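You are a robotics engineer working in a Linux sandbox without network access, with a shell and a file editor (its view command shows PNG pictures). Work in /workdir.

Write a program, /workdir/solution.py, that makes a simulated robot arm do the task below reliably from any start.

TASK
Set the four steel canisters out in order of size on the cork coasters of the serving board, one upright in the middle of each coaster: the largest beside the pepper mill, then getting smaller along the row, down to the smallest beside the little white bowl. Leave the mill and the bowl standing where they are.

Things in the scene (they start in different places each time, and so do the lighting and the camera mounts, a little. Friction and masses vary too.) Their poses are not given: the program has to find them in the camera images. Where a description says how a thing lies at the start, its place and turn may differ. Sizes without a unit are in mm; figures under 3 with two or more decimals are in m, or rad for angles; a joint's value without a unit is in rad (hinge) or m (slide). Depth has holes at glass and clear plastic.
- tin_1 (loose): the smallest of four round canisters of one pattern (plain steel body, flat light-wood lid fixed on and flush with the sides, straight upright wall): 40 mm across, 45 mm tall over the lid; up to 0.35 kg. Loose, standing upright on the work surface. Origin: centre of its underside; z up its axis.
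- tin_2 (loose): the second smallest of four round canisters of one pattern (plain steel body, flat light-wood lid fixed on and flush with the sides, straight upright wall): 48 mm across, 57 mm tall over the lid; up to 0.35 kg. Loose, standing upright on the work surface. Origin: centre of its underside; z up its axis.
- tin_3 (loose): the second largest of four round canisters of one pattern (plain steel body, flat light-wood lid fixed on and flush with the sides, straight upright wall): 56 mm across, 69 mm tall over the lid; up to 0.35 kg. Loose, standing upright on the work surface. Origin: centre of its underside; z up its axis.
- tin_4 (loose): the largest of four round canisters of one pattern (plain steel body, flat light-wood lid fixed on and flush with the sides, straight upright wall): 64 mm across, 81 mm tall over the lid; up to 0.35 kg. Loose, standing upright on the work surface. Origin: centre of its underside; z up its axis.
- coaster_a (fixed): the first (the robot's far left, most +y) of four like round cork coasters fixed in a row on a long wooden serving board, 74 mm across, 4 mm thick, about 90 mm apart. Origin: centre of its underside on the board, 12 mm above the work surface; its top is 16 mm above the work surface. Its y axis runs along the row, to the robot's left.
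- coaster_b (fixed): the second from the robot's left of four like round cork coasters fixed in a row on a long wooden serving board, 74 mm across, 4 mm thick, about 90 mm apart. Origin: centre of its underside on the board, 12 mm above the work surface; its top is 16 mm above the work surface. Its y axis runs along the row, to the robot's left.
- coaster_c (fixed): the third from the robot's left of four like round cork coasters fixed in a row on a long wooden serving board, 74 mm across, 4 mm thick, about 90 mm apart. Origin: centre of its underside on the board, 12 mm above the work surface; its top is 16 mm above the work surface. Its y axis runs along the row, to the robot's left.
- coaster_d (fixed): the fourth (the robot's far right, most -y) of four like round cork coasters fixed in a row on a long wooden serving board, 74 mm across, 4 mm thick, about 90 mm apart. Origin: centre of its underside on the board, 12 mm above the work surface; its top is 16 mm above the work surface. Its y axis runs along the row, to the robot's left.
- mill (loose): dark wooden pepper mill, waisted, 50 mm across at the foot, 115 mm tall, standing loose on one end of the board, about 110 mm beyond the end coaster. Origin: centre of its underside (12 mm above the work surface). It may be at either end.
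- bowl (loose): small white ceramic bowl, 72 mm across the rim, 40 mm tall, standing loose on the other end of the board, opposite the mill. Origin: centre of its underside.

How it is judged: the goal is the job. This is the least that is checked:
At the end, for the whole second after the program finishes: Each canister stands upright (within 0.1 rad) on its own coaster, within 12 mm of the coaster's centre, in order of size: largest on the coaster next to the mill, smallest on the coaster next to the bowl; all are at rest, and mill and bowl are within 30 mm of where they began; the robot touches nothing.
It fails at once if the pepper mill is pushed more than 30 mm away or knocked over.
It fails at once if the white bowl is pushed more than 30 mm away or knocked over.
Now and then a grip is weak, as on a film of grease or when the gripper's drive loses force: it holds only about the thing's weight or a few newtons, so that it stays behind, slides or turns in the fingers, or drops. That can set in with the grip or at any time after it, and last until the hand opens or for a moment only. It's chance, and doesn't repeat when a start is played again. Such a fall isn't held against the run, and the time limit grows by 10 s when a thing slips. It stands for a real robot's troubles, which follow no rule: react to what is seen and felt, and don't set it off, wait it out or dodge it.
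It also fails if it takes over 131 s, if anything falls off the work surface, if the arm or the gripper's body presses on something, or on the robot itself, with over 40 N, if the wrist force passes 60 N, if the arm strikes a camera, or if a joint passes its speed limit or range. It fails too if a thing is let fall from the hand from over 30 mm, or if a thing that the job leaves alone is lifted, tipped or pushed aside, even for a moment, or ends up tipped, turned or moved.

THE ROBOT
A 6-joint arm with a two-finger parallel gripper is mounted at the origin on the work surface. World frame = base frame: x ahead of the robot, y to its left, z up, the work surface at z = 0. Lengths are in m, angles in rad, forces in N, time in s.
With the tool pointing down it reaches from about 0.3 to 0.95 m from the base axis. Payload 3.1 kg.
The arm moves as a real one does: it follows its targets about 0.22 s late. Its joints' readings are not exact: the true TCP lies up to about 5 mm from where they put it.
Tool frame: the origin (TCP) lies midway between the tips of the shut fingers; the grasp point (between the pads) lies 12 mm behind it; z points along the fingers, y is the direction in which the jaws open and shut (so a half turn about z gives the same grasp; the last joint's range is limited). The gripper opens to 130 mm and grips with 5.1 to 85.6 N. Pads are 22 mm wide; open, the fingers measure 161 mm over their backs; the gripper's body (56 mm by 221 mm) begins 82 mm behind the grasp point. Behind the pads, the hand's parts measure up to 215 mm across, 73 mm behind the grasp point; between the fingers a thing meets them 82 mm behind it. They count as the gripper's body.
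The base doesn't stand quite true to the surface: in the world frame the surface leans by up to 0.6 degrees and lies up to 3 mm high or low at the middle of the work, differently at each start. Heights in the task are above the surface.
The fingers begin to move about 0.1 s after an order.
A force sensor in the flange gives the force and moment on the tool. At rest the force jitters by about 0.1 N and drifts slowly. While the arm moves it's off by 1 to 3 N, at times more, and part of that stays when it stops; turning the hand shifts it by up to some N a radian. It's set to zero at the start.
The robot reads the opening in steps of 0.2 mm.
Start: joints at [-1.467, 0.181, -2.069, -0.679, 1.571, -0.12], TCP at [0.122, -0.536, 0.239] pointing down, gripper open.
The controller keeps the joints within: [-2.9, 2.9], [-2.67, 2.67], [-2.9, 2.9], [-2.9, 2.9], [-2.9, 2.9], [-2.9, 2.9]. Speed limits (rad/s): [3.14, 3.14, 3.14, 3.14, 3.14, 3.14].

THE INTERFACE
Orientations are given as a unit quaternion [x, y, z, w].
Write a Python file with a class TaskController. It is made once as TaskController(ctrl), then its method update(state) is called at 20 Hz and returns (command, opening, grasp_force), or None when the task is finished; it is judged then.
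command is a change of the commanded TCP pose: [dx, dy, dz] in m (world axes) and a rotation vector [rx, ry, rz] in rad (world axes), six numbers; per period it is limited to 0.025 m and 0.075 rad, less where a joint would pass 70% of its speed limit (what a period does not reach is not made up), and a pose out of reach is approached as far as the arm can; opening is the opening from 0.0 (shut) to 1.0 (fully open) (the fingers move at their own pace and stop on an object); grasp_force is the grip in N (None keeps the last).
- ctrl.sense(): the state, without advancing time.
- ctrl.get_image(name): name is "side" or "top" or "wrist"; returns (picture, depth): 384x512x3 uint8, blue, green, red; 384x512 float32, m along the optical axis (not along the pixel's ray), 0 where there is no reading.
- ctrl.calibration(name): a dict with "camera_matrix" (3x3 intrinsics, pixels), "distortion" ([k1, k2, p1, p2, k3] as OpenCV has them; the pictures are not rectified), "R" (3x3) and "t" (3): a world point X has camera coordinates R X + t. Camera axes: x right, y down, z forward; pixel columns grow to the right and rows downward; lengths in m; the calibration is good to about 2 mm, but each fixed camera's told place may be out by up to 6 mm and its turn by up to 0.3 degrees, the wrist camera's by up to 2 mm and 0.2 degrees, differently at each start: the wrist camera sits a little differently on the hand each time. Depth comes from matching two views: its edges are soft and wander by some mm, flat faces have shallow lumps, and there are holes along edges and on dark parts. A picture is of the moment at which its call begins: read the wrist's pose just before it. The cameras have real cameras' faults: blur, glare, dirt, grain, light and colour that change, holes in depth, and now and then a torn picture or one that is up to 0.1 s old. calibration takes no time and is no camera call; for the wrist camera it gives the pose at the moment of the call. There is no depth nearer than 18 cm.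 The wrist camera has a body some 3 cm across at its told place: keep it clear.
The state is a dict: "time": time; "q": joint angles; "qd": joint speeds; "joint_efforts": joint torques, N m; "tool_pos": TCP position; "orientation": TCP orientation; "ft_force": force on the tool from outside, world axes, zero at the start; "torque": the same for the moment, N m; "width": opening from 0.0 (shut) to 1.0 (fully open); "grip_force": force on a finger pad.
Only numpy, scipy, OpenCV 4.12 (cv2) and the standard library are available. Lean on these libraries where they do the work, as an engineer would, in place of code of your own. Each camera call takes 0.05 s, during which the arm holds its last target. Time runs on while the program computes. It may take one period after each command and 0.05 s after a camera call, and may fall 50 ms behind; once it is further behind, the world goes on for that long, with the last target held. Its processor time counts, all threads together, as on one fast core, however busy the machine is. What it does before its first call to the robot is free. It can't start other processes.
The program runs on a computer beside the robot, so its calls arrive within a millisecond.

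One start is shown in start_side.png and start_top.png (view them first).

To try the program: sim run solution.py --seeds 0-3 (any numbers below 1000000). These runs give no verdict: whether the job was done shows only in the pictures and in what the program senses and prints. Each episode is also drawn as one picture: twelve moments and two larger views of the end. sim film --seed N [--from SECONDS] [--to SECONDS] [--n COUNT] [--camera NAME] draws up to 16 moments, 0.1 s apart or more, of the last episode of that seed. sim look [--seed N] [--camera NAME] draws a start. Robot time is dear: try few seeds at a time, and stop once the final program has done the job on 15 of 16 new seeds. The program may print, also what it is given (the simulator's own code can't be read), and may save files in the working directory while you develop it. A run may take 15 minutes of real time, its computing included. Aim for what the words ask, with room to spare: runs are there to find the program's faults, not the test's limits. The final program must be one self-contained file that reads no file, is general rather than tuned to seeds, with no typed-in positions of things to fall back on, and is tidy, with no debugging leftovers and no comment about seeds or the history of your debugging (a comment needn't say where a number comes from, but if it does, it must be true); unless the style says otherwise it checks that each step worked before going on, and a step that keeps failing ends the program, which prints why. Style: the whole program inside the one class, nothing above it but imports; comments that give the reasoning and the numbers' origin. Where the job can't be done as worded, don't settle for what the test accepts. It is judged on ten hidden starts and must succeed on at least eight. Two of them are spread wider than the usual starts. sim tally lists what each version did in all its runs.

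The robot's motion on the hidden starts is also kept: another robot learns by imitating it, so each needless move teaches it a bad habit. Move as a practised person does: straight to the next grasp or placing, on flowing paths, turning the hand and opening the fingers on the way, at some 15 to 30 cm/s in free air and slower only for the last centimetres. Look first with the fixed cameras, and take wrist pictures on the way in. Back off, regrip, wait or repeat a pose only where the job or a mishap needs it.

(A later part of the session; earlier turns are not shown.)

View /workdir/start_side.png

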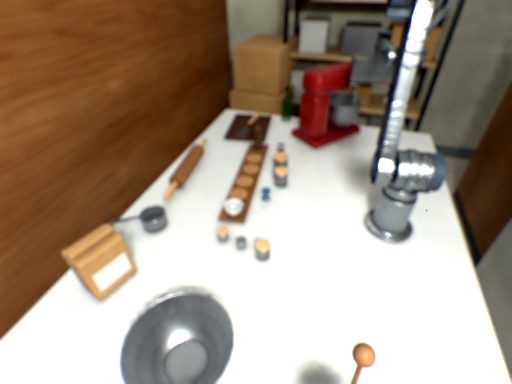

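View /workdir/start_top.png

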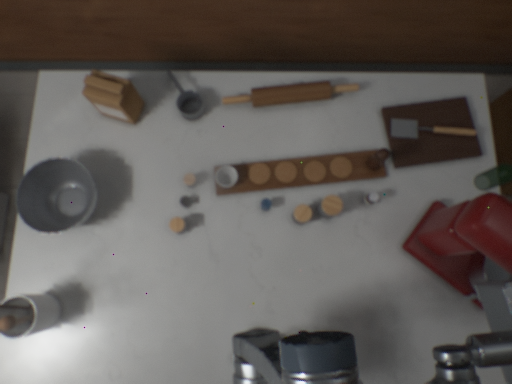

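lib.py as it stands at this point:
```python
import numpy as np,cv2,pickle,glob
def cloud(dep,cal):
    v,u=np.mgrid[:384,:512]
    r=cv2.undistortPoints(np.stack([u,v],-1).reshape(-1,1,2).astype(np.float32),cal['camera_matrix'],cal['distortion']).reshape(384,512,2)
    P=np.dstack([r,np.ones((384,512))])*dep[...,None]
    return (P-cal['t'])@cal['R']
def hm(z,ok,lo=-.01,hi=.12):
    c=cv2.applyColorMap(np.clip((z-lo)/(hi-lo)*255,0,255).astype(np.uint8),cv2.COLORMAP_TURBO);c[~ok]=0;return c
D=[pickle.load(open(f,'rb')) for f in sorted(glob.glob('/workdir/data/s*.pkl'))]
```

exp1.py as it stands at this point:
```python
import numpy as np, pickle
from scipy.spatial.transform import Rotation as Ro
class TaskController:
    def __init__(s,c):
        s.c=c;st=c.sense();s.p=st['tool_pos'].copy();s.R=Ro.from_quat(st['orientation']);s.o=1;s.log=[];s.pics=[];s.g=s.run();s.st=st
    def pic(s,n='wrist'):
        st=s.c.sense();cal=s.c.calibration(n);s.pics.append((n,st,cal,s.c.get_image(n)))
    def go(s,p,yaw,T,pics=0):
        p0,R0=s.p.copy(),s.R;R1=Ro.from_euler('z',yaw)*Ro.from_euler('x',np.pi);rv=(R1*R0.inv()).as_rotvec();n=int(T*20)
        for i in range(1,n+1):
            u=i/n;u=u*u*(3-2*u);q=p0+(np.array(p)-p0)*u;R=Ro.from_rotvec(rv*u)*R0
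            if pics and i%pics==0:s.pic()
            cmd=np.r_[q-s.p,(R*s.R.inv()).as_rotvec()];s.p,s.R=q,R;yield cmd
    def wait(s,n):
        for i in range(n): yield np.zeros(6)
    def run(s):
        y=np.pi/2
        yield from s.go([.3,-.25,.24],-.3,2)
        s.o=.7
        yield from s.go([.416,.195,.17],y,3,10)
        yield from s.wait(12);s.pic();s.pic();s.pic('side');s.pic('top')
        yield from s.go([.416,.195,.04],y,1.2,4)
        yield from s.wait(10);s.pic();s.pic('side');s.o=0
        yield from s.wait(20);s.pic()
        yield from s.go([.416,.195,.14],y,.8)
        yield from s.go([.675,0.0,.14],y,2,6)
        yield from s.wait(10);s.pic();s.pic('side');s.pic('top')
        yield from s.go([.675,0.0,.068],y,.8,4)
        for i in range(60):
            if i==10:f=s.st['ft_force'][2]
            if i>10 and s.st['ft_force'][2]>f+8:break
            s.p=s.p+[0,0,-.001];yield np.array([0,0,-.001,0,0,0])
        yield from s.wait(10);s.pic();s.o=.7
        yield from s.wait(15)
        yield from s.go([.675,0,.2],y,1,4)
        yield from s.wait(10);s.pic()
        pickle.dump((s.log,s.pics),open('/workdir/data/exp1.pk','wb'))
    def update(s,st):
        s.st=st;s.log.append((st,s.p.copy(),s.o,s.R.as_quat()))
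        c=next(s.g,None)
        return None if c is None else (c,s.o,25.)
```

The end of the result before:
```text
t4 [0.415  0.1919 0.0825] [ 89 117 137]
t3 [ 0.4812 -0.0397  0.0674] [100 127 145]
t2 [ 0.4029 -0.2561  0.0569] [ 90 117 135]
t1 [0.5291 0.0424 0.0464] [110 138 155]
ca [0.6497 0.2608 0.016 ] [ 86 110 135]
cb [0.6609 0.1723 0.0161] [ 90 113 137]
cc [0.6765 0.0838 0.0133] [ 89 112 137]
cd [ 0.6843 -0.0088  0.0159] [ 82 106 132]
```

```bash
cd /workdir; sed -i 's/.416,.195/.415,.192/g; s/.675,0.0,/.684,-.009,/g; s/.675,0,/.684,-.009,/' exp1.py; sim run exp1.py --seeds 1-1; python3 -c "
from lib import *
log,pics=pickle.load(open('data/exp1.pk','rb'))
for st,p,o,q in log[::2]: 
  if st['time']>4:print('%.2f'%st['time'],(p*1e3).round(1),((st['tool_pos']-p)*1e3).round(1),st['ft_force'].round(1),st['torque'].round(2),'%.1f %.1f'%(st['width']*130,st['grip_force']),o)
W=[p for p in pics if p[0]=='wrist'];print(len(W))
T=[]
for n,st,cal,(im,dep) in W[2::2][:12]:
    P=cloud(dep,cal);T.append(np.hstack([im[:280],hm(P[...,2],dep>0,-.005,.09)[:280]]))
T+=[T[0]*0]*(12-len(T))
cv2.imwrite('m.png',np.vstack([np.hstack(T[2*k:2*k+2]) for k in range(6)]))
cv2.imwrite('m2.png',cv2.resize(np.vstack([np.hstack([p[3][0] for p in pics if p[0]=='side']),np.hstack([p[3][0] for p in pics if p[0]=='top']+[W[-1][3][0]])]),None,fx=1.3,fy=1.3))
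"
```

View /workdir/m.png

View /workdir/m2.png

```text
seed 1: ran (19.35 s, 0.05 s of it while the program computed)
  peaks (forces smoothed over 0.04 s; joint_speed as a share of its limit): {'wrist_N': 19.8, 'joint_speed': 0.24}
seed 1 drawn, picture: /workdir/pics/film_13_1.png
1 run
4.05 [380.   57.3 191.3] [-10.8 -46.5  11.1] [-1.   6.6  0.3] [0.04 0.03 0.08] 90.9 0.0 0.7
4.20 [385.2  77.4 188.1] [ -8.7 -34.4   9.1] [-1.8  5.7  0.3] [0.05 0.02 0.1 ] 90.9 0.0 0.7
4.30 [390.2  96.5 185.1] [ -9.7 -37.7   9.5] [-1.   4.7  0.1] [-0.11  0.03  0.1 ] 90.9 0.0 0.7
4.40 [394.8 114.5 182.3] [ -9.9 -38.9   9.8] [-1.9  6.3  1.6] [0.05 0.01 0.08] 90.9 0.0 0.7
4.50 [399.1 131.  179.7] [ -9.7 -38.    9.7] [-1.8  6.3  1.3] [0.03 0.01 0.07] 90.9 0.0 0.7
4.60 [403.  146.  177.3] [ -9.2 -35.7   9.4] [-1.3  5.4  1.3] [ 0.04 -0.    0.08] 90.9 0.0 0.7
4.75 [406.5 159.3 175.2] [ -7.  -24.2   7.8] [-2.   8.2  1.1] [0.25 0.01 0.08] 90.9 0.0 0.7
4.85 [409.4 170.5 173.4] [ -6.4 -24.1   7.9] [-2.2  5.7  0.8] [0.04 0.01 0.08] 90.9 0.0 0.7
4.95 [411.8 179.6 172. ] [ -5.  -22.7   7.8] [-3.3  5.  -0.1] [0.03 0.01 0.09] 90.9 0.0 0.7
5.05 [413.5 186.4 170.9] [ -3.5 -19.6   7.3] [-3.9  5.9  0.2] [0.05 0.   0.09] 90.9 0.0 0.7
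5.15 [414.6 190.6 170.2] [ -2.  -15.3   6.6] [-3.   5.8  0.8] [0.06 0.   0.09] 90.9 0.0 0.7
5.30 [415. 192. 170.] [-0.  -7.5  5.4] [-3.6  5.8  0.6] [0.08 0.01 0.1 ] 90.9 0.0 0.7
5.40 [415. 192. 170.] [ 0.9 -4.7  4.9] [-3.3  5.4  0.5] [ 0.05 -0.    0.08] 90.9 0.0 0.7
5.50 [415. 192. 170.] [ 1.3 -3.3  4.7] [-3.4  5.3  0.4] [0.04 0.   0.08] 90.9 0.0 0.7
5.60 [415. 192. 170.] [ 1.5 -2.7  4.6] [-3.8  5.9  0.3] [0.04 0.01 0.08] 90.9 0.0 0.7
5.70 [415. 192. 170.] [ 1.6 -2.6  4.6] [-3.7  5.6  0.3] [0.04 0.01 0.09] 90.9 0.0 0.7
5.80 [415. 192. 170.] [ 1.8 -2.8  4.6] [-3.6  5.5  0.5] [0.03 0.02 0.08] 90.9 0.0 0.7
5.90 [415. 192. 170.] [ 1.9 -3.3  4.6] [-3.8  5.9  0.4] [0.04 0.02 0.09] 90.9 0.0 0.7
6.20 [415.  192.  167.4] [ 1.8 -2.7  7.1] [-4.2  6.   0.4] [0.03 0.03 0.1 ] 90.9 0.0 0.7
6.35 [415.  192.  160.4] [ 3.5 -1.9 13.3] [-3.7  5.7  0.3] [ 0.04 -0.02  0.1 ] 90.9 0.0 0.7
6.45 [415.  192.  149.7] [ 3.5 -1.8 20.6] [-3.   6.   0.9] [0.03 0.01 0.08] 90.9 0.0 0.7
6.60 [415.  192.  136.3] [ 2.6 -2.1 22.6] [-3.2  6.  -0.3] [0.03 0.03 0.08] 90.9 0.0 0.7
6.70 [415.  192.  121.1] [ 2.9 -2.  29.6] [-4.4  4.7  1.7] [0.03 0.01 0.09] 90.9 0.0 0.7
6.85 [415. 192. 105.] [ 2.8 -2.  28.2] [-3.4  6.5 -0.8] [0.02 0.03 0.09] 90.9 0.0 0.7
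6.95 [415.  192.   88.9] [ 3.1 -1.9 33.2] [-4.2  6.4  1.6] [0.03 0.   0.09] 90.9 0.0 0.7
7.10 [415.  192.   73.7] [ 2.9 -2.  28.4] [-4.   6.2  0.1] [0.03 0.03 0.09] 90.9 0.0 0.7
7.20 [415.  192.   60.3] [ 3.1 -1.9 30.3] [-3.9  6.1  0.6] [0.05 0.   0.07] 90.9 0.0 0.7
7.35 [415.  192.   49.6] [ 2.8 -2.  23.1] [-4.1  5.2 -0. ] [0.02 0.02 0.07] 90.9 0.0 0.7
7.45 [415.  192.   42.6] [ 2.8 -2.  21.1] [-3.2  6.3  1.1] [0.04 0.01 0.09] 90.9 0.0 0.7
7.60 [415. 192.  40.] [ 2.5 -2.1 12.3] [-3.1  6.2 -0.2] [0.03 0.01 0.08] 90.9 0.0 0.7
7.70 [415. 192.  40.] [ 2.2 -2.2  8.2] [-3.   5.7  0.5] [0.05 0.   0.09] 90.9 0.0 0.7
7.80 [415. 192.  40.] [ 2.1 -2.2  6.2] [-3.2  5.9  1.3] [0.03 0.01 0.07] 90.9 0.0 0.7
7.90 [415. 192.  40.] [ 2.  -2.2  5.4] [-3.1  5.8  0.7] [0.03 0.01 0.08] 90.9 0.0 0.7
8.00 [415. 192.  40.] [ 1.9 -2.2  5. ] [-2.9  5.8  1.1] [0.04 0.   0.07] 90.9 0.0 0.7
8.10 [415. 192.  40.] [ 1.8 -2.2  4.8] [-3.   5.6  1.2] [0.04 0.   0.07] 90.9 0.0 0.7
8.30 [415. 192.  40.] [ 1.7 -2.2  4.7] [-3.   5.8  1.2] [0.04 0.   0.08] 90.9 0.0 0
8.40 [415. 192.  40.] [ 2.  -2.2  4.8] [-2.3  4.9  2.7] [-0.06 -0.03  0.08] 72.6 0.0 0
8.50 [415. 192.  40.] [ 1.8 -2.2  4.7] [-2.9  6.   2.1] [ 0.06 -0.02  0.07] 63.5 25.0 0
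8.60 [415. 192.  40.] [ 1.8 -2.2  4.7] [-3.1  6.2  1.7] [ 0.05 -0.    0.07] 63.5 25.0 0
8.70 [415. 192.  40.] [ 1.8 -2.2  4.7] [-3.2  6.1  1.8] [0.05 0.02 0.07] 63.5 25.0 0
8.80 [415. 192.  40.] [ 1.8 -2.2  4.7] [-3.2  6.   1.6] [0.05 0.01 0.08] 63.5 25.0 0
8.90 [415. 192.  40.] [ 1.8 -2.2  4.7] [-3.   6.1  2. ] [0.04 0.   0.08] 63.5 25.0 0
9.00 [415. 192.  40.] [ 1.8 -2.2  4.7] [-3.   5.9  2. ] [0.06 0.01 0.08] 63.5 25.0 0
9.10 [415. 192.  40.] [ 1.8 -2.2  4.7] [-3.2  6.1  1.8] [0.05 0.01 0.08] 63.5 25.0 0
9.20 [415. 192.  40.] [ 1.8 -2.2  4.7] [-3.2  6.   2.1] [0.04 0.03 0.07] 63.5 25.0 0
9.35 [415.  192.   44.3] [ 1.8 -2.2  0.4] [-3.7  5.7  3.5] [0.01 0.13 0.07] 63.5 25.0 0
9.45 [415.  192.   55.6] [  0.5  -2.7 -10.7] [-2.7  6.3 -3.1] [ 0.07 -0.04  0.08] 63.5 25.0 0
9.55 [415.  192.   71.6] [ -1.1  -3.5 -21.9] [-3.1  6.6 -3.7] [0.02 0.03 0.08] 63.5 25.0 0
9.65 [415. 192.  90.] [ -0.6  -3.8 -29.5] [-2.8  5.5 -3.5] [0.03 0.   0.07] 63.5 25.0 0
9.75 [415.  192.  108.4] [ -0.1  -4.  -33.5] [-3.5  6.2 -2.5] [ 0.03 -0.    0.1 ] 63.5 25.0 0
9.85 [415.  192.  124.4] [  0.3  -3.9 -32.9] [-3.3  5.7 -2.6] [0.03 0.   0.09] 63.5 25.0 0
9.95 [415.  192.  135.7] [  0.5  -3.7 -27.6] [-3.   5.7 -3.4] [0.02 0.   0.07] 63.5 25.0 0
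10.05 [415. 192. 140.] [  0.2  -3.  -17.3] [-1.8  6.2 -1.5] [ 0.01 -0.02  0.07] 63.5 25.0 0
10.15 [417.  190.5 140. ] [-2.3 -0.1 -7.1] [-3.   6.1 -1.2] [0.05 0.02 0.08] 63.5 25.0 0
10.25 [422.5 186.4 140. ] [-7.5  3.9 -1.7] [-3.8  6.1 -2.6] [0.03 0.06 0.09] 63.5 25.0 0
10.40 [431.3 179.8 140. ] [-10.3   6.5   2.2] [-3.   6.2 -2.9] [ 0.04 -0.02  0.08] 63.5 25.0 0
10.50 [443.  171.1 140. ] [-16.5  11.5   4. ] [-3.8  7.4 -2.5] [0.17 0.11 0.08] 63.5 25.0 0
10.60 [457.  160.6 140. ] [-22.2  16.    5. ] [-2.8  6.8 -3.1] [0.06 0.07 0.08] 63.5 25.0 0
10.75 [473.1 148.6 140. ] [-21.1  15.    5. ] [-3.2  6.5 -3.3] [ 0.05 -0.03  0.09] 63.5 25.0 0
10.85 [490.8 135.4 140. ] [-27.5  18.8   4.7] [-4.8  7.1 -2.1] [0.04 0.07 0.09] 63.5 25.0 0
10.95 [509.7 121.2 140. ] [-33.1  24.7   4.6] [-4.   8.  -1.6] [0.11 0.1  0.09] 63.5 25.0 0
11.10 [529.4 106.5 140. ] [-28.   20.8   4.7] [-3.2  6.2 -2.5] [ 0.04 -0.07  0.09] 63.5 25.0 0
11.20 [549.5  91.5 140. ] [-33.2  22.3   4.5] [-4.5  5.1 -2.3] [-0.11  0.06  0.09] 63.5 25.0 0
11.30 [569.6  76.5 140. ] [-37.   26.3   4.4] [-4.1  7.  -2.5] [0.03 0.04 0.08] 63.5 25.0 0
11.45 [589.3  61.8 140. ] [-29.3  21.6   4.5] [-2.1  5.7 -2.8] [ 0.05 -0.1   0.09] 63.5 25.0 0
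11.55 [608.2  47.6 140. ] [-32.9  21.7   4.3] [-3.9  6.  -1.8] [0.07 0.05 0.09] 63.5 25.0 0
11.65 [625.9  34.4 140. ] [-34.3  23.7   4.3] [-3.8  5.2 -2.7] [0.03 0.03 0.08] 63.5 25.0 0
11.80 [642.   22.4 140. ] [-25.1  17.9   4.3] [-2.4  6.6 -2.7] [ 0.03 -0.1   0.09] 63.5 25.0 0
11.90 [656.   11.9 140. ] [-26.   15.5   4.1] [-3.8  5.1 -1.6] [-0.11  0.01  0.08] 63.5 25.0 0
12.00 [667.7   3.2 140. ] [-24.5  15.1   4. ] [-2.5  5.2 -3.3] [0.04 0.   0.09] 63.5 25.0 0
12.15 [676.5  -3.4 140. ] [-15.3   7.7   4. ] [-2.4  6.3 -3.1] [ 0.03 -0.08  0.09] 63.5 25.0 0
12.25 [682.   -7.5 140. ] [-12.5   5.7   4. ] [-3.4  6.4 -2.6] [ 0.06 -0.    0.08] 63.5 25.0 0
12.35 [684.  -9. 140.] [-7.5  2.7  4.2] [-2.8  5.5 -3.1] [ 0.01 -0.03  0.09] 63.5 25.0 0
12.45 [684.  -9. 140.] [-2.8 -0.1  4.3] [-3.1  5.9 -2.1] [ 0.   -0.03  0.09] 63.5 25.0 0
12.55 [684.  -9. 140.] [-0.3 -1.3  4.4] [-3.1  6.1 -2.1] [ 0.02 -0.01  0.08] 63.5 25.0 0
12.65 [684.  -9. 140.] [ 0.8 -1.8  4.5] [-3.7  6.7 -2. ] [0.03 0.01 0.09] 63.5 25.0 0
12.75 [684.  -9. 140.] [ 1.3 -2.   4.5] [-4.1  6.3 -2.2] [0.04 0.01 0.09] 63.5 25.0 0
12.85 [684.  -9. 140.] [ 1.5 -2.   4.6] [-3.7  6.6 -2.3] [0.04 0.01 0.1 ] 63.5 25.0 0
13.10 [684.   -9.  136.9] [ 1.6 -2.2  7.6] [-3.8  6.3 -2.2] [0.04 0.02 0.09] 63.5 25.0 0
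13.25 [684.   -9.  128.8] [ 2.  -2.3 13.5] [-3.1  6.8 -2.4] [0.05 0.04 0.08] 63.5 25.0 0
13.35 [684.   -9.  117.2] [ 3.3 -2.4 22.4] [-2.5  5.9 -1. ] [ 0.04 -0.02  0.08] 63.5 25.0 0
13.50 [684.  -9. 104.] [ 2.2 -2.4 22.8] [-3.8  6.2 -2.5] [0.04 0.03 0.08] 63.5 25.0 0
13.60 [684.   -9.   90.8] [ 2.2 -2.4 27.4] [-3.2  5.5 -1.8] [0.03 0.01 0.08] 63.5 25.0 0
13.75 [684.   -9.   79.3] [ 1.7 -2.3 22.7] [-2.5  5.8 -3. ] [0.03 0.02 0.08] 63.5 25.0 0
13.85 [684.   -9.   71.1] [ 1.8 -2.3 21.9] [-3.   6.5 -3.1] [ 0.03 -0.    0.08] 63.5 25.0 0
14.00 [684.  -9.  68.] [ 1.6 -2.3 13. ] [-3.1  5.7 -2.9] [0.03 0.02 0.08] 63.5 25.0 0
14.10 [684.  -9.  66.] [ 1.6 -2.3 10.4] [-3.5  6.2 -2.5] [0.04 0.01 0.08] 63.5 25.0 0
14.20 [684.  -9.  64.] [ 1.8 -2.3  9.6] [-2.7  6.2 -2. ] [0.03 0.01 0.07] 63.5 25.0 0
14.30 [684.  -9.  62.] [ 1.8 -2.3  9.2] [-3.5  5.8 -2.5] [0.03 0.01 0.09] 63.5 25.0 0
14.40 [684.  -9.  60.] [ 1.8 -2.3  9. ] [-3.7  6.  -2.2] [0.03 0.01 0.09] 63.5 25.0 0
14.50 [684.  -9.  58.] [ 1.8 -2.3  8.9] [-3.7  6.5 -3. ] [0.03 0.01 0.08] 63.5 25.0 0
14.60 [684.  -9.  56.] [ 1.7 -2.3  8.8] [-2.8  6.5 -2.6] [0.03 0.   0.08] 63.5 25.0 0
14.70 [684.  -9.  54.] [ 1.7 -2.3  8.8] [-2.8  6.1 -2.3] [0.04 0.01 0.08] 63.5 25.0 0
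14.80 [684.  -9.  52.] [ 1.7 -2.3  8.8] [-3.1  6.  -2.4] [0.04 0.01 0.08] 63.5 25.0 0
14.90 [684.  -9.  50.] [ 2.2 -2.3  9.5] [-5.5  6.3  5.8] [0.02 0.74 0.09] 63.5 25.0 0
15.00 [684.  -9.  50.] [ 3.4 -2.4  9.4] [-7.3  5.5 13.3] [0.05 1.46 0.09] 63.5 25.0 0
15.10 [684.  -9.  50.] [ 4.1 -2.5  9.4] [-9.   5.4 17.1] [0.08 1.88 0.07] 63.5 25.1 0
15.20 [684.  -9.  50.] [ 4.5 -2.5  9.4] [-9.1  5.7 17.9] [0.08 1.97 0.07] 63.5 25.1 0
15.30 [684.  -9.  50.] [ 4.6 -2.5  9.4] [-9.6  6.1 18.3] [0.08 2.04 0.07] 63.5 25.1 0
15.40 [684.  -9.  50.] [ 4.7 -2.5  9.5] [-9.2  6.  18.6] [0.08 2.06 0.07] 63.5 25.1 0
15.55 [684.  -9.  50.] [ 4.8 -2.5  9.4] [-9.6  5.8 18.9] [0.08 2.13 0.08] 63.5 25.1 0.7
15.65 [684.  -9.  50.] [ 3.1 -2.3  6.3] [-3.6  5.9 -0.2] [0.03 0.04 0.08] 81.5 0.0 0.7
15.75 [684.  -9.  50.] [ 2.9 -2.3  5.7] [-3.6  6.3  0.4] [0.03 0.   0.09] 89.8 0.0 0.7
15.85 [684.  -9.  50.] [ 2.5 -2.3  5.2] [-3.6  6.1  0.6] [0.03 0.02 0.08] 90.9 0.0 0.7
15.95 [684.  -9.  50.] [ 2.1 -2.2  4.8] [-3.7  5.9  0.4] [0.03 0.01 0.09] 90.9 0.0 0.7
16.05 [684.  -9.  50.] [ 1.9 -2.2  4.7] [-3.8  6.   0.5] [0.03 0.01 0.08] 90.9 0.0 0.7
16.15 [684.  -9.  50.] [ 1.8 -2.2  4.6] [-3.5  5.8  0.5] [0.03 0.02 0.09] 90.9 0.0 0.7
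16.25 [684.   -9.   51.1] [ 1.8 -2.3  3.5] [-3.8  5.8  0.6] [0.02 0.01 0.09] 90.9 0.0 0.7
16.35 [684.   -9.   59.1] [ 1.4 -2.3 -4.8] [-3.5  5.5  0.7] [0.02 0.   0.08] 90.9 0.0 0.7
16.50 [684.   -9.   73.4] [ -0.2  -2.2 -16.1] [-3.2  5.9 -0.7] [ 0.02 -0.01  0.08] 90.9 0.0 0.7
16.60 [684.   -9.   92.3] [ -0.8  -2.2 -27.3] [-3.6  6.2 -1.3] [0.03 0.03 0.09] 90.9 0.0 0.7
16.75 [684.   -9.  113.8] [  1.3  -2.4 -28.3] [-3.5  6.3  0.2] [ 0.01 -0.02  0.08] 90.9 0.0 0.7
16.85 [684.   -9.  136.2] [  1.1  -2.4 -36.2] [-2.6  6.3 -1.5] [0.03 0.02 0.07] 90.9 0.0 0.7
17.00 [684.   -9.  157.7] [  1.9  -2.5 -31.5] [-3.1  6.2  0.4] [0.01 0.   0.08] 90.9 0.0 0.7
17.10 [684.   -9.  176.6] [  1.4  -2.4 -34. ] [-3.6  6.6 -0.7] [0.02 0.02 0.08] 90.9 0.0 0.7
17.25 [684.   -9.  190.9] [  2.   -2.5 -23.1] [-3.2  5.8 -0.1] [ 0.02 -0.    0.08] 90.9 0.0 0.7
17.35 [684.   -9.  198.9] [  1.5  -2.4 -18.2] [-3.   5.6 -1.1] [0.01 0.02 0.07] 90.9 0.0 0.7
17.50 [684.  -9. 200.] [ 1.8 -2.4 -4. ] [-2.9  5.9  0. ] [0.02 0.01 0.07] 90.9 0.0 0.7
17.60 [684.  -9. 200.] [ 1.6 -2.4  0.6] [-3.1  6.2  0.6] [0.02 0.01 0.07] 90.9 0.0 0.7
17.70 [684.  -9. 200.] [ 1.5 -2.4  2.6] [-3.1  6.5 -0.5] [0.02 0.01 0.09] 90.9 0.0 0.7
17.80 [684.  -9. 200.] [ 1.5 -2.4  3.5] [-3.5  6.5  0.1] [0.03 0.01 0.08] 90.9 0.0 0.7
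17.90 [684.  -9. 200.] [ 1.5 -2.4  3.9] [-3.1  6.5 -0. ] [0.02 0.01 0.08] 90.9 0.0 0.7
34
```

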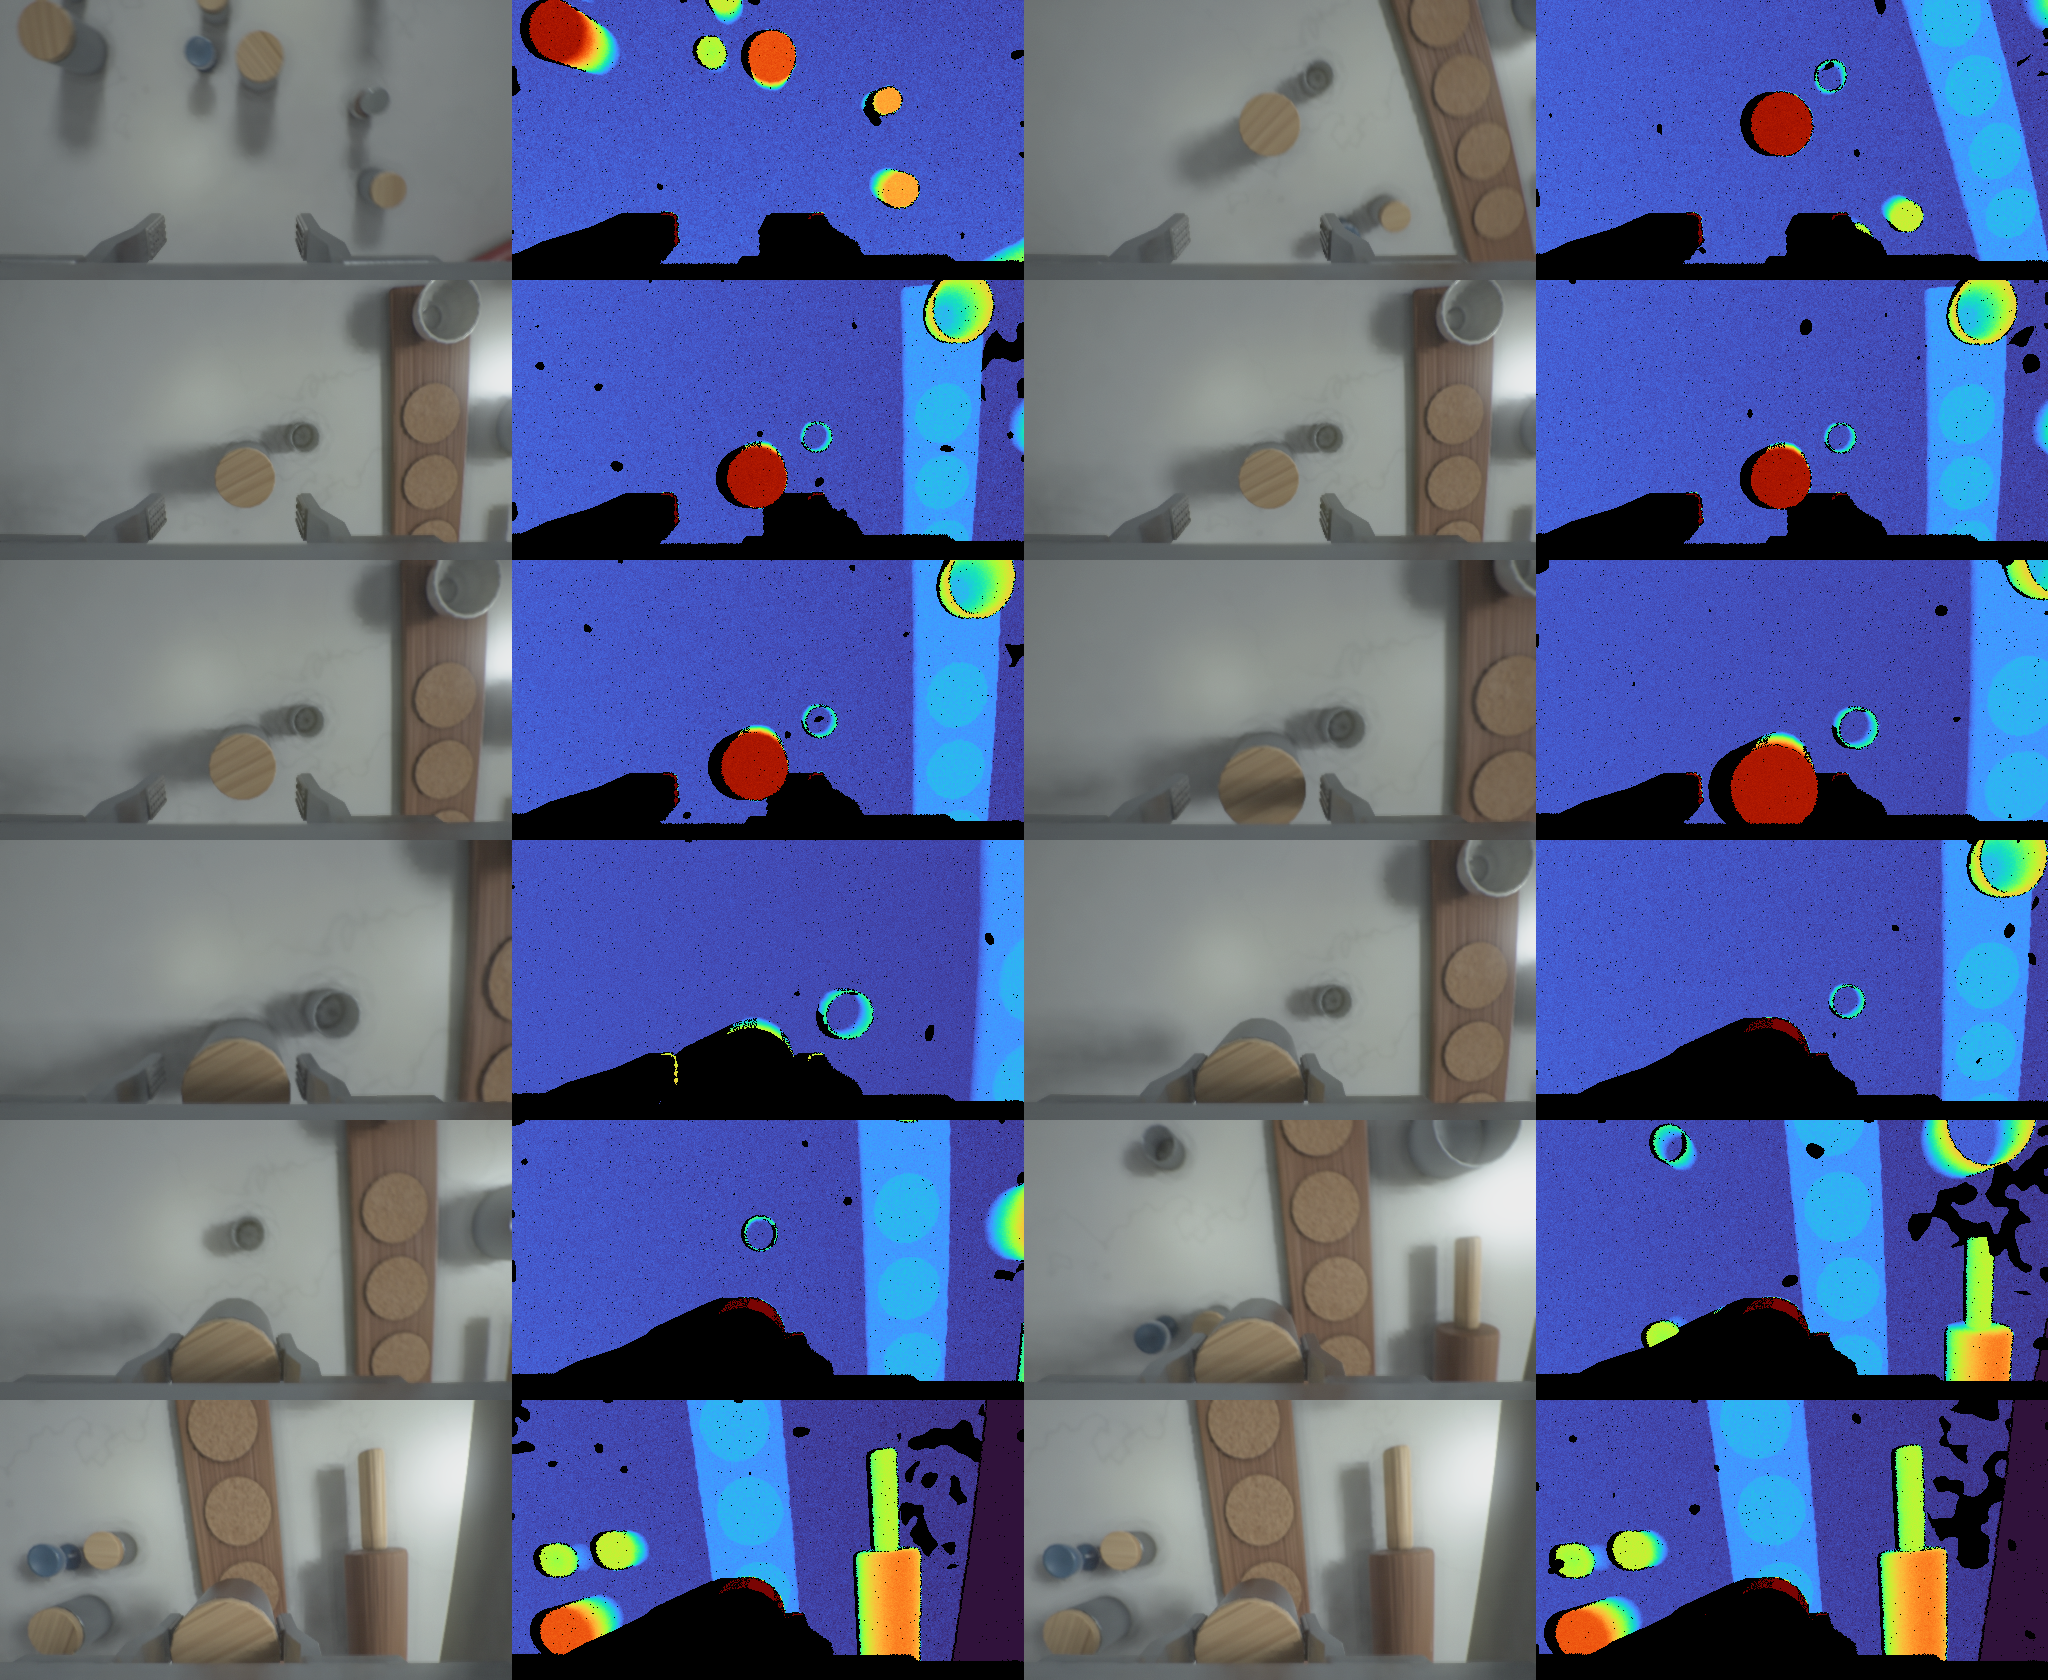

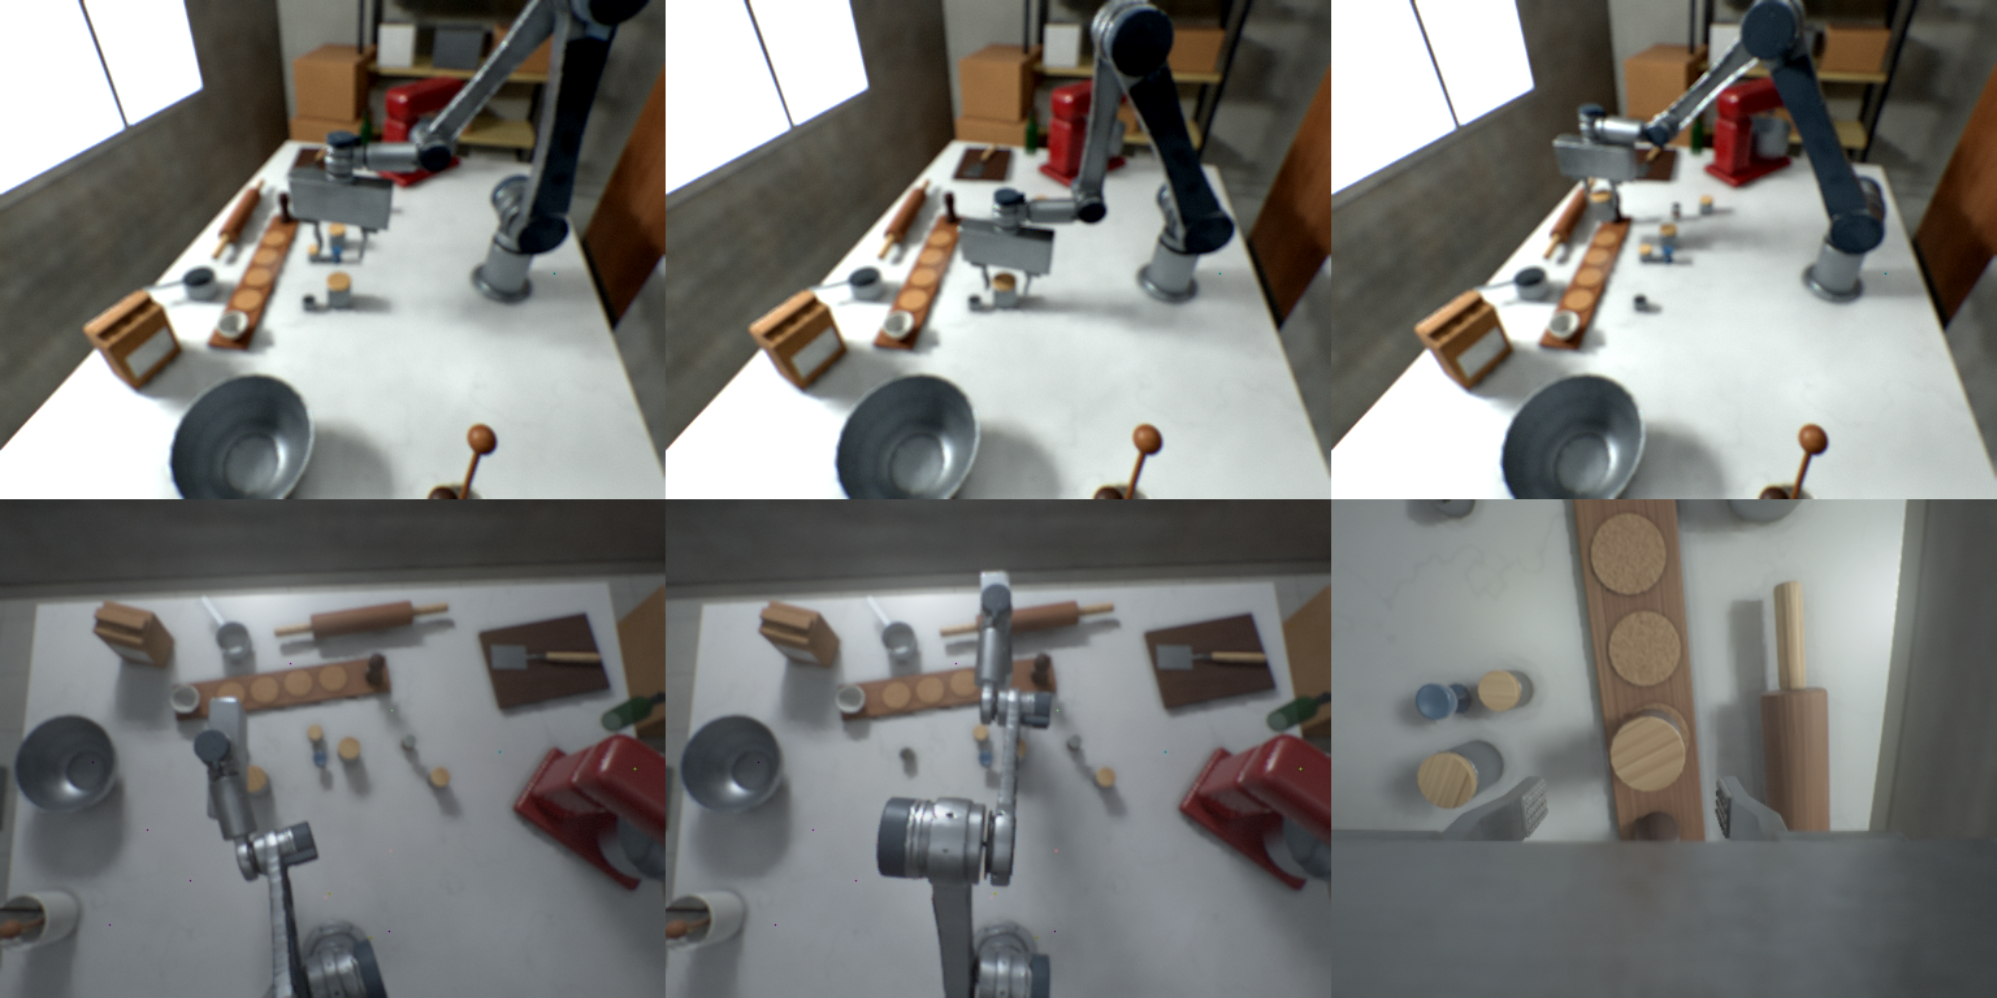

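```bash
cd /workdir; cat > t1.py <<'E'
from lib import *
from scipy.spatial.transform import Rotation as Ro
from scipy.optimize import least_squares
log,pics=pickle.load(open('data/exp1.pk','rb'))
for st,p,o,q in log[:8]: print(st['time'],st['tool_pos'].round(4),p.round(4),st['ft_force'].round(1))
st,p,o,q=log[-1];print('rot err',(Ro.from_quat(st['orientation'])*Ro.from_quat(q).inv()).as_rotvec())
for d in D: print(d['state']['tool_pos'].round(4),d['state']['q'].round(3))
t=np.array([l[0]['time'] for l in log]);X=np.array([l[0]['tool_pos'] for l in log]);C=np.array([l[1] for l in log]);Q=np.array([l[0]['q'] for l in log])
off=X[-1]-C[-1]+[0,0,.0005]
tt=np.arange(0,t[-1],.005)
# command i+1 is active in the period just before t[i+1]
idx=np.clip(np.searchsorted(t-.05,tt+1e-6)-1,0,len(t)-1);U=C[idx]
from scipy.signal import lfilter
def sim(x):
    u=np.stack([np.interp(tt-x[0],tt,U[:,k]) for k in range(3)],1)-U[0]
    for tau in x[1:]:
        a=np.exp(-.005/tau);u=lfilter([1-a],[1,-a],u,axis=0)
    k=(t>1)&(t<14.5)
    return (np.stack([np.interp(t,tt,u[:,k]) for k in range(3)],1)+U[0]+off-X)[k].ravel()*1e3
r=least_squares(sim,[.05,.12,.03],bounds=(1e-3,1),x_scale=.01);print(r.x,np.std(r.fun))
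rad=X[:,0]*np.cos(Q[:,0])+X[:,1]*np.sin(Q[:,0]);lat=-X[:,0]*np.sin(Q[:,0])+X[:,1]*np.cos(Q[:,0]);print('lat',lat[::40].round(4))
print(Q[::30].round(2))
for sg in (1,-1):
  A=np.c_[np.sin(Q[:,1]),np.sin(Q[:,1]+sg*Q[:,2]),np.cos(Q[:,1]+sg*Q[:,2]),np.ones(len(Q))];c=np.linalg.lstsq(A,rad,rcond=None);print(c[:2])
  A=np.c_[np.cos(Q[:,1]),np.sin(Q[:,1]+sg*Q[:,2]),np.cos(Q[:,1]+sg*Q[:,2]),np.ones(len(Q))];c=np.linalg.lstsq(A,X[:,2],rcond=None);print(c[:2])
n,st,cal,(im,dep)=[p for p in pics if p[0]=='side'][1];P=cloud(dep,cal)[dep>0]-st['tool_pos']
a=st['q'][0];P=P@Ro.from_euler('z',a).as_matrix();P=P[(abs(P[:,1])<.2)&(abs(P[:,0])<.4)&(P[:,2]<.5)]
n,st,cal,(im,dep)=[p for p in pics if p[0]=='top'][0];T=cloud(dep,cal)[dep>0]-st['tool_pos'];T=T@Ro.from_euler('z',st['q'][0]).as_matrix();T=T[(T[:,2]>0)&(T[:,2]<.4)]
img=np.zeros((800,1600,3),np.uint8)
for k in range(0,1600,100): img[:,k]=70;img[k%800]=70
for x,y,z in P: cv2.circle(img,(int(500+x*1000),int(600-z*1000)),1,(255,255,255))
for x,y,z in T: cv2.circle(img,(int(1300+x*1000),int(400-y*1000)),1,tuple(int(v) for v in hm(np.array([[z]]),np.array([[True]]),0,.4)[0,0]))
cv2.imwrite('m.png',img)
E
python3 t1.py
```

View /workdir/m.png

```text
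0.0 [ 0.1204 -0.534   0.2339] [ 0.1204 -0.534   0.2339] [0. 0. 0.]
0.05 [ 0.1204 -0.534   0.234 ] [ 0.1207 -0.5335  0.2339] [ 0.  -0.1  0.5]
0.1 [ 0.1204 -0.534   0.2339] [ 0.1217 -0.5319  0.234 ] [ 0.1  0.1 -0.1]
0.15 [ 0.1204 -0.534   0.234 ] [ 0.1233 -0.5294  0.234 ] [-0.2 -0.1  0.3]
0.2 [ 0.1208 -0.5339  0.2344] [ 0.1254 -0.526   0.2341] [-0.1 -0.5 -0.5]
0.25 [ 0.1217 -0.5333  0.2353] [ 0.1281 -0.5218  0.2342] [-0.2 -0.3 -0.4]
0.3 [ 0.1231 -0.5318  0.236 ] [ 0.1313 -0.5167  0.2343] [-0.3 -0.1  0.3]
0.35 [ 0.125  -0.5293  0.2367] [ 0.135  -0.5109  0.2344] [-0.2 -0.3  0.4]
rot err [0.0109522  0.001855   0.00126641]
[ 0.1204 -0.534   0.2339] [-1.469  0.185 -2.073 -0.677  1.568 -0.12 ]
[ 0.1226 -0.5356  0.2358] [-1.467  0.185 -2.069 -0.677  1.573 -0.12 ]
[ 0.1207 -0.5359  0.2358] [-1.469  0.185 -2.069 -0.677  1.569 -0.12 ]
[ 0.1223 -0.5356  0.2358] [-1.467  0.185 -2.069 -0.677  1.572 -0.12 ]
[ 0.1218 -0.5337  0.2339] [-1.467  0.185 -2.073 -0.677  1.571 -0.12 ]
[ 0.1206 -0.5359  0.2358] [-1.469  0.185 -2.069 -0.677  1.568 -0.12 ]
[ 0.1224 -0.5337  0.2339] [-1.467  0.185 -2.073 -0.677  1.573 -0.12 ]
[ 0.1205 -0.5339  0.2339] [-1.469  0.185 -2.074 -0.677  1.569 -0.12 ]
[ 0.1204 -0.534   0.234 ] [-1.469  0.185 -2.073 -0.677  1.568 -0.12 ]
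[ 0.1223 -0.5356  0.2358] [-1.467  0.185 -2.069 -0.677  1.572 -0.12 ]
[ 0.1204 -0.534   0.2339] [-1.469  0.185 -2.073 -0.677  1.568 -0.12 ]
[ 0.1224 -0.5337  0.2339] [-1.467  0.185 -2.073 -0.677  1.573 -0.12 ]
[0.09185537 0.07374301 0.0737594 ] 0.9126134260062843
lat [0.0653 0.0687 0.069  0.0685 0.0686 0.0688 0.0685 0.0685 0.0685]
[[-1.47  0.18 -2.07 -0.68  1.57 -0.12]
 [-1.09 -0.1  -2.36 -0.7   1.58 -0.49]
 [-0.66 -0.22 -2.49 -0.71  1.58 -0.72]
 [ 0.16  0.04 -2.47 -0.94  1.59 -1.18]
 [ 0.28  0.18 -2.42 -1.03  1.58 -1.3 ]
 [ 0.28  0.56 -2.54 -1.54  1.58 -1.3 ]
 [ 0.27  0.33 -2.49 -1.25  1.58 -1.3 ]
 [-0.02  0.42 -2.08 -0.93  1.58 -1.59]
 [-0.12  0.59 -1.82 -0.84  1.58 -1.69]
 [-0.12  0.71 -1.86 -1.01  1.58 -1.68]
 [-0.12  0.66 -1.85 -0.93  1.58 -1.69]]
(array([-0.17193204, -0.15753486,  0.29456952,  0.5301729 ]), array([0.0220051]))
(array([ 1.18653278,  0.23528768,  0.16714247, -0.69106357]), array([0.1425632]))
(array([0.46673671, 0.34742048, 0.00157792, 0.19326059]), array([0.00026314]))
(array([ 0.47263446, -0.00193795,  0.35311211, -0.002384  ]), array([0.00021664]))
```

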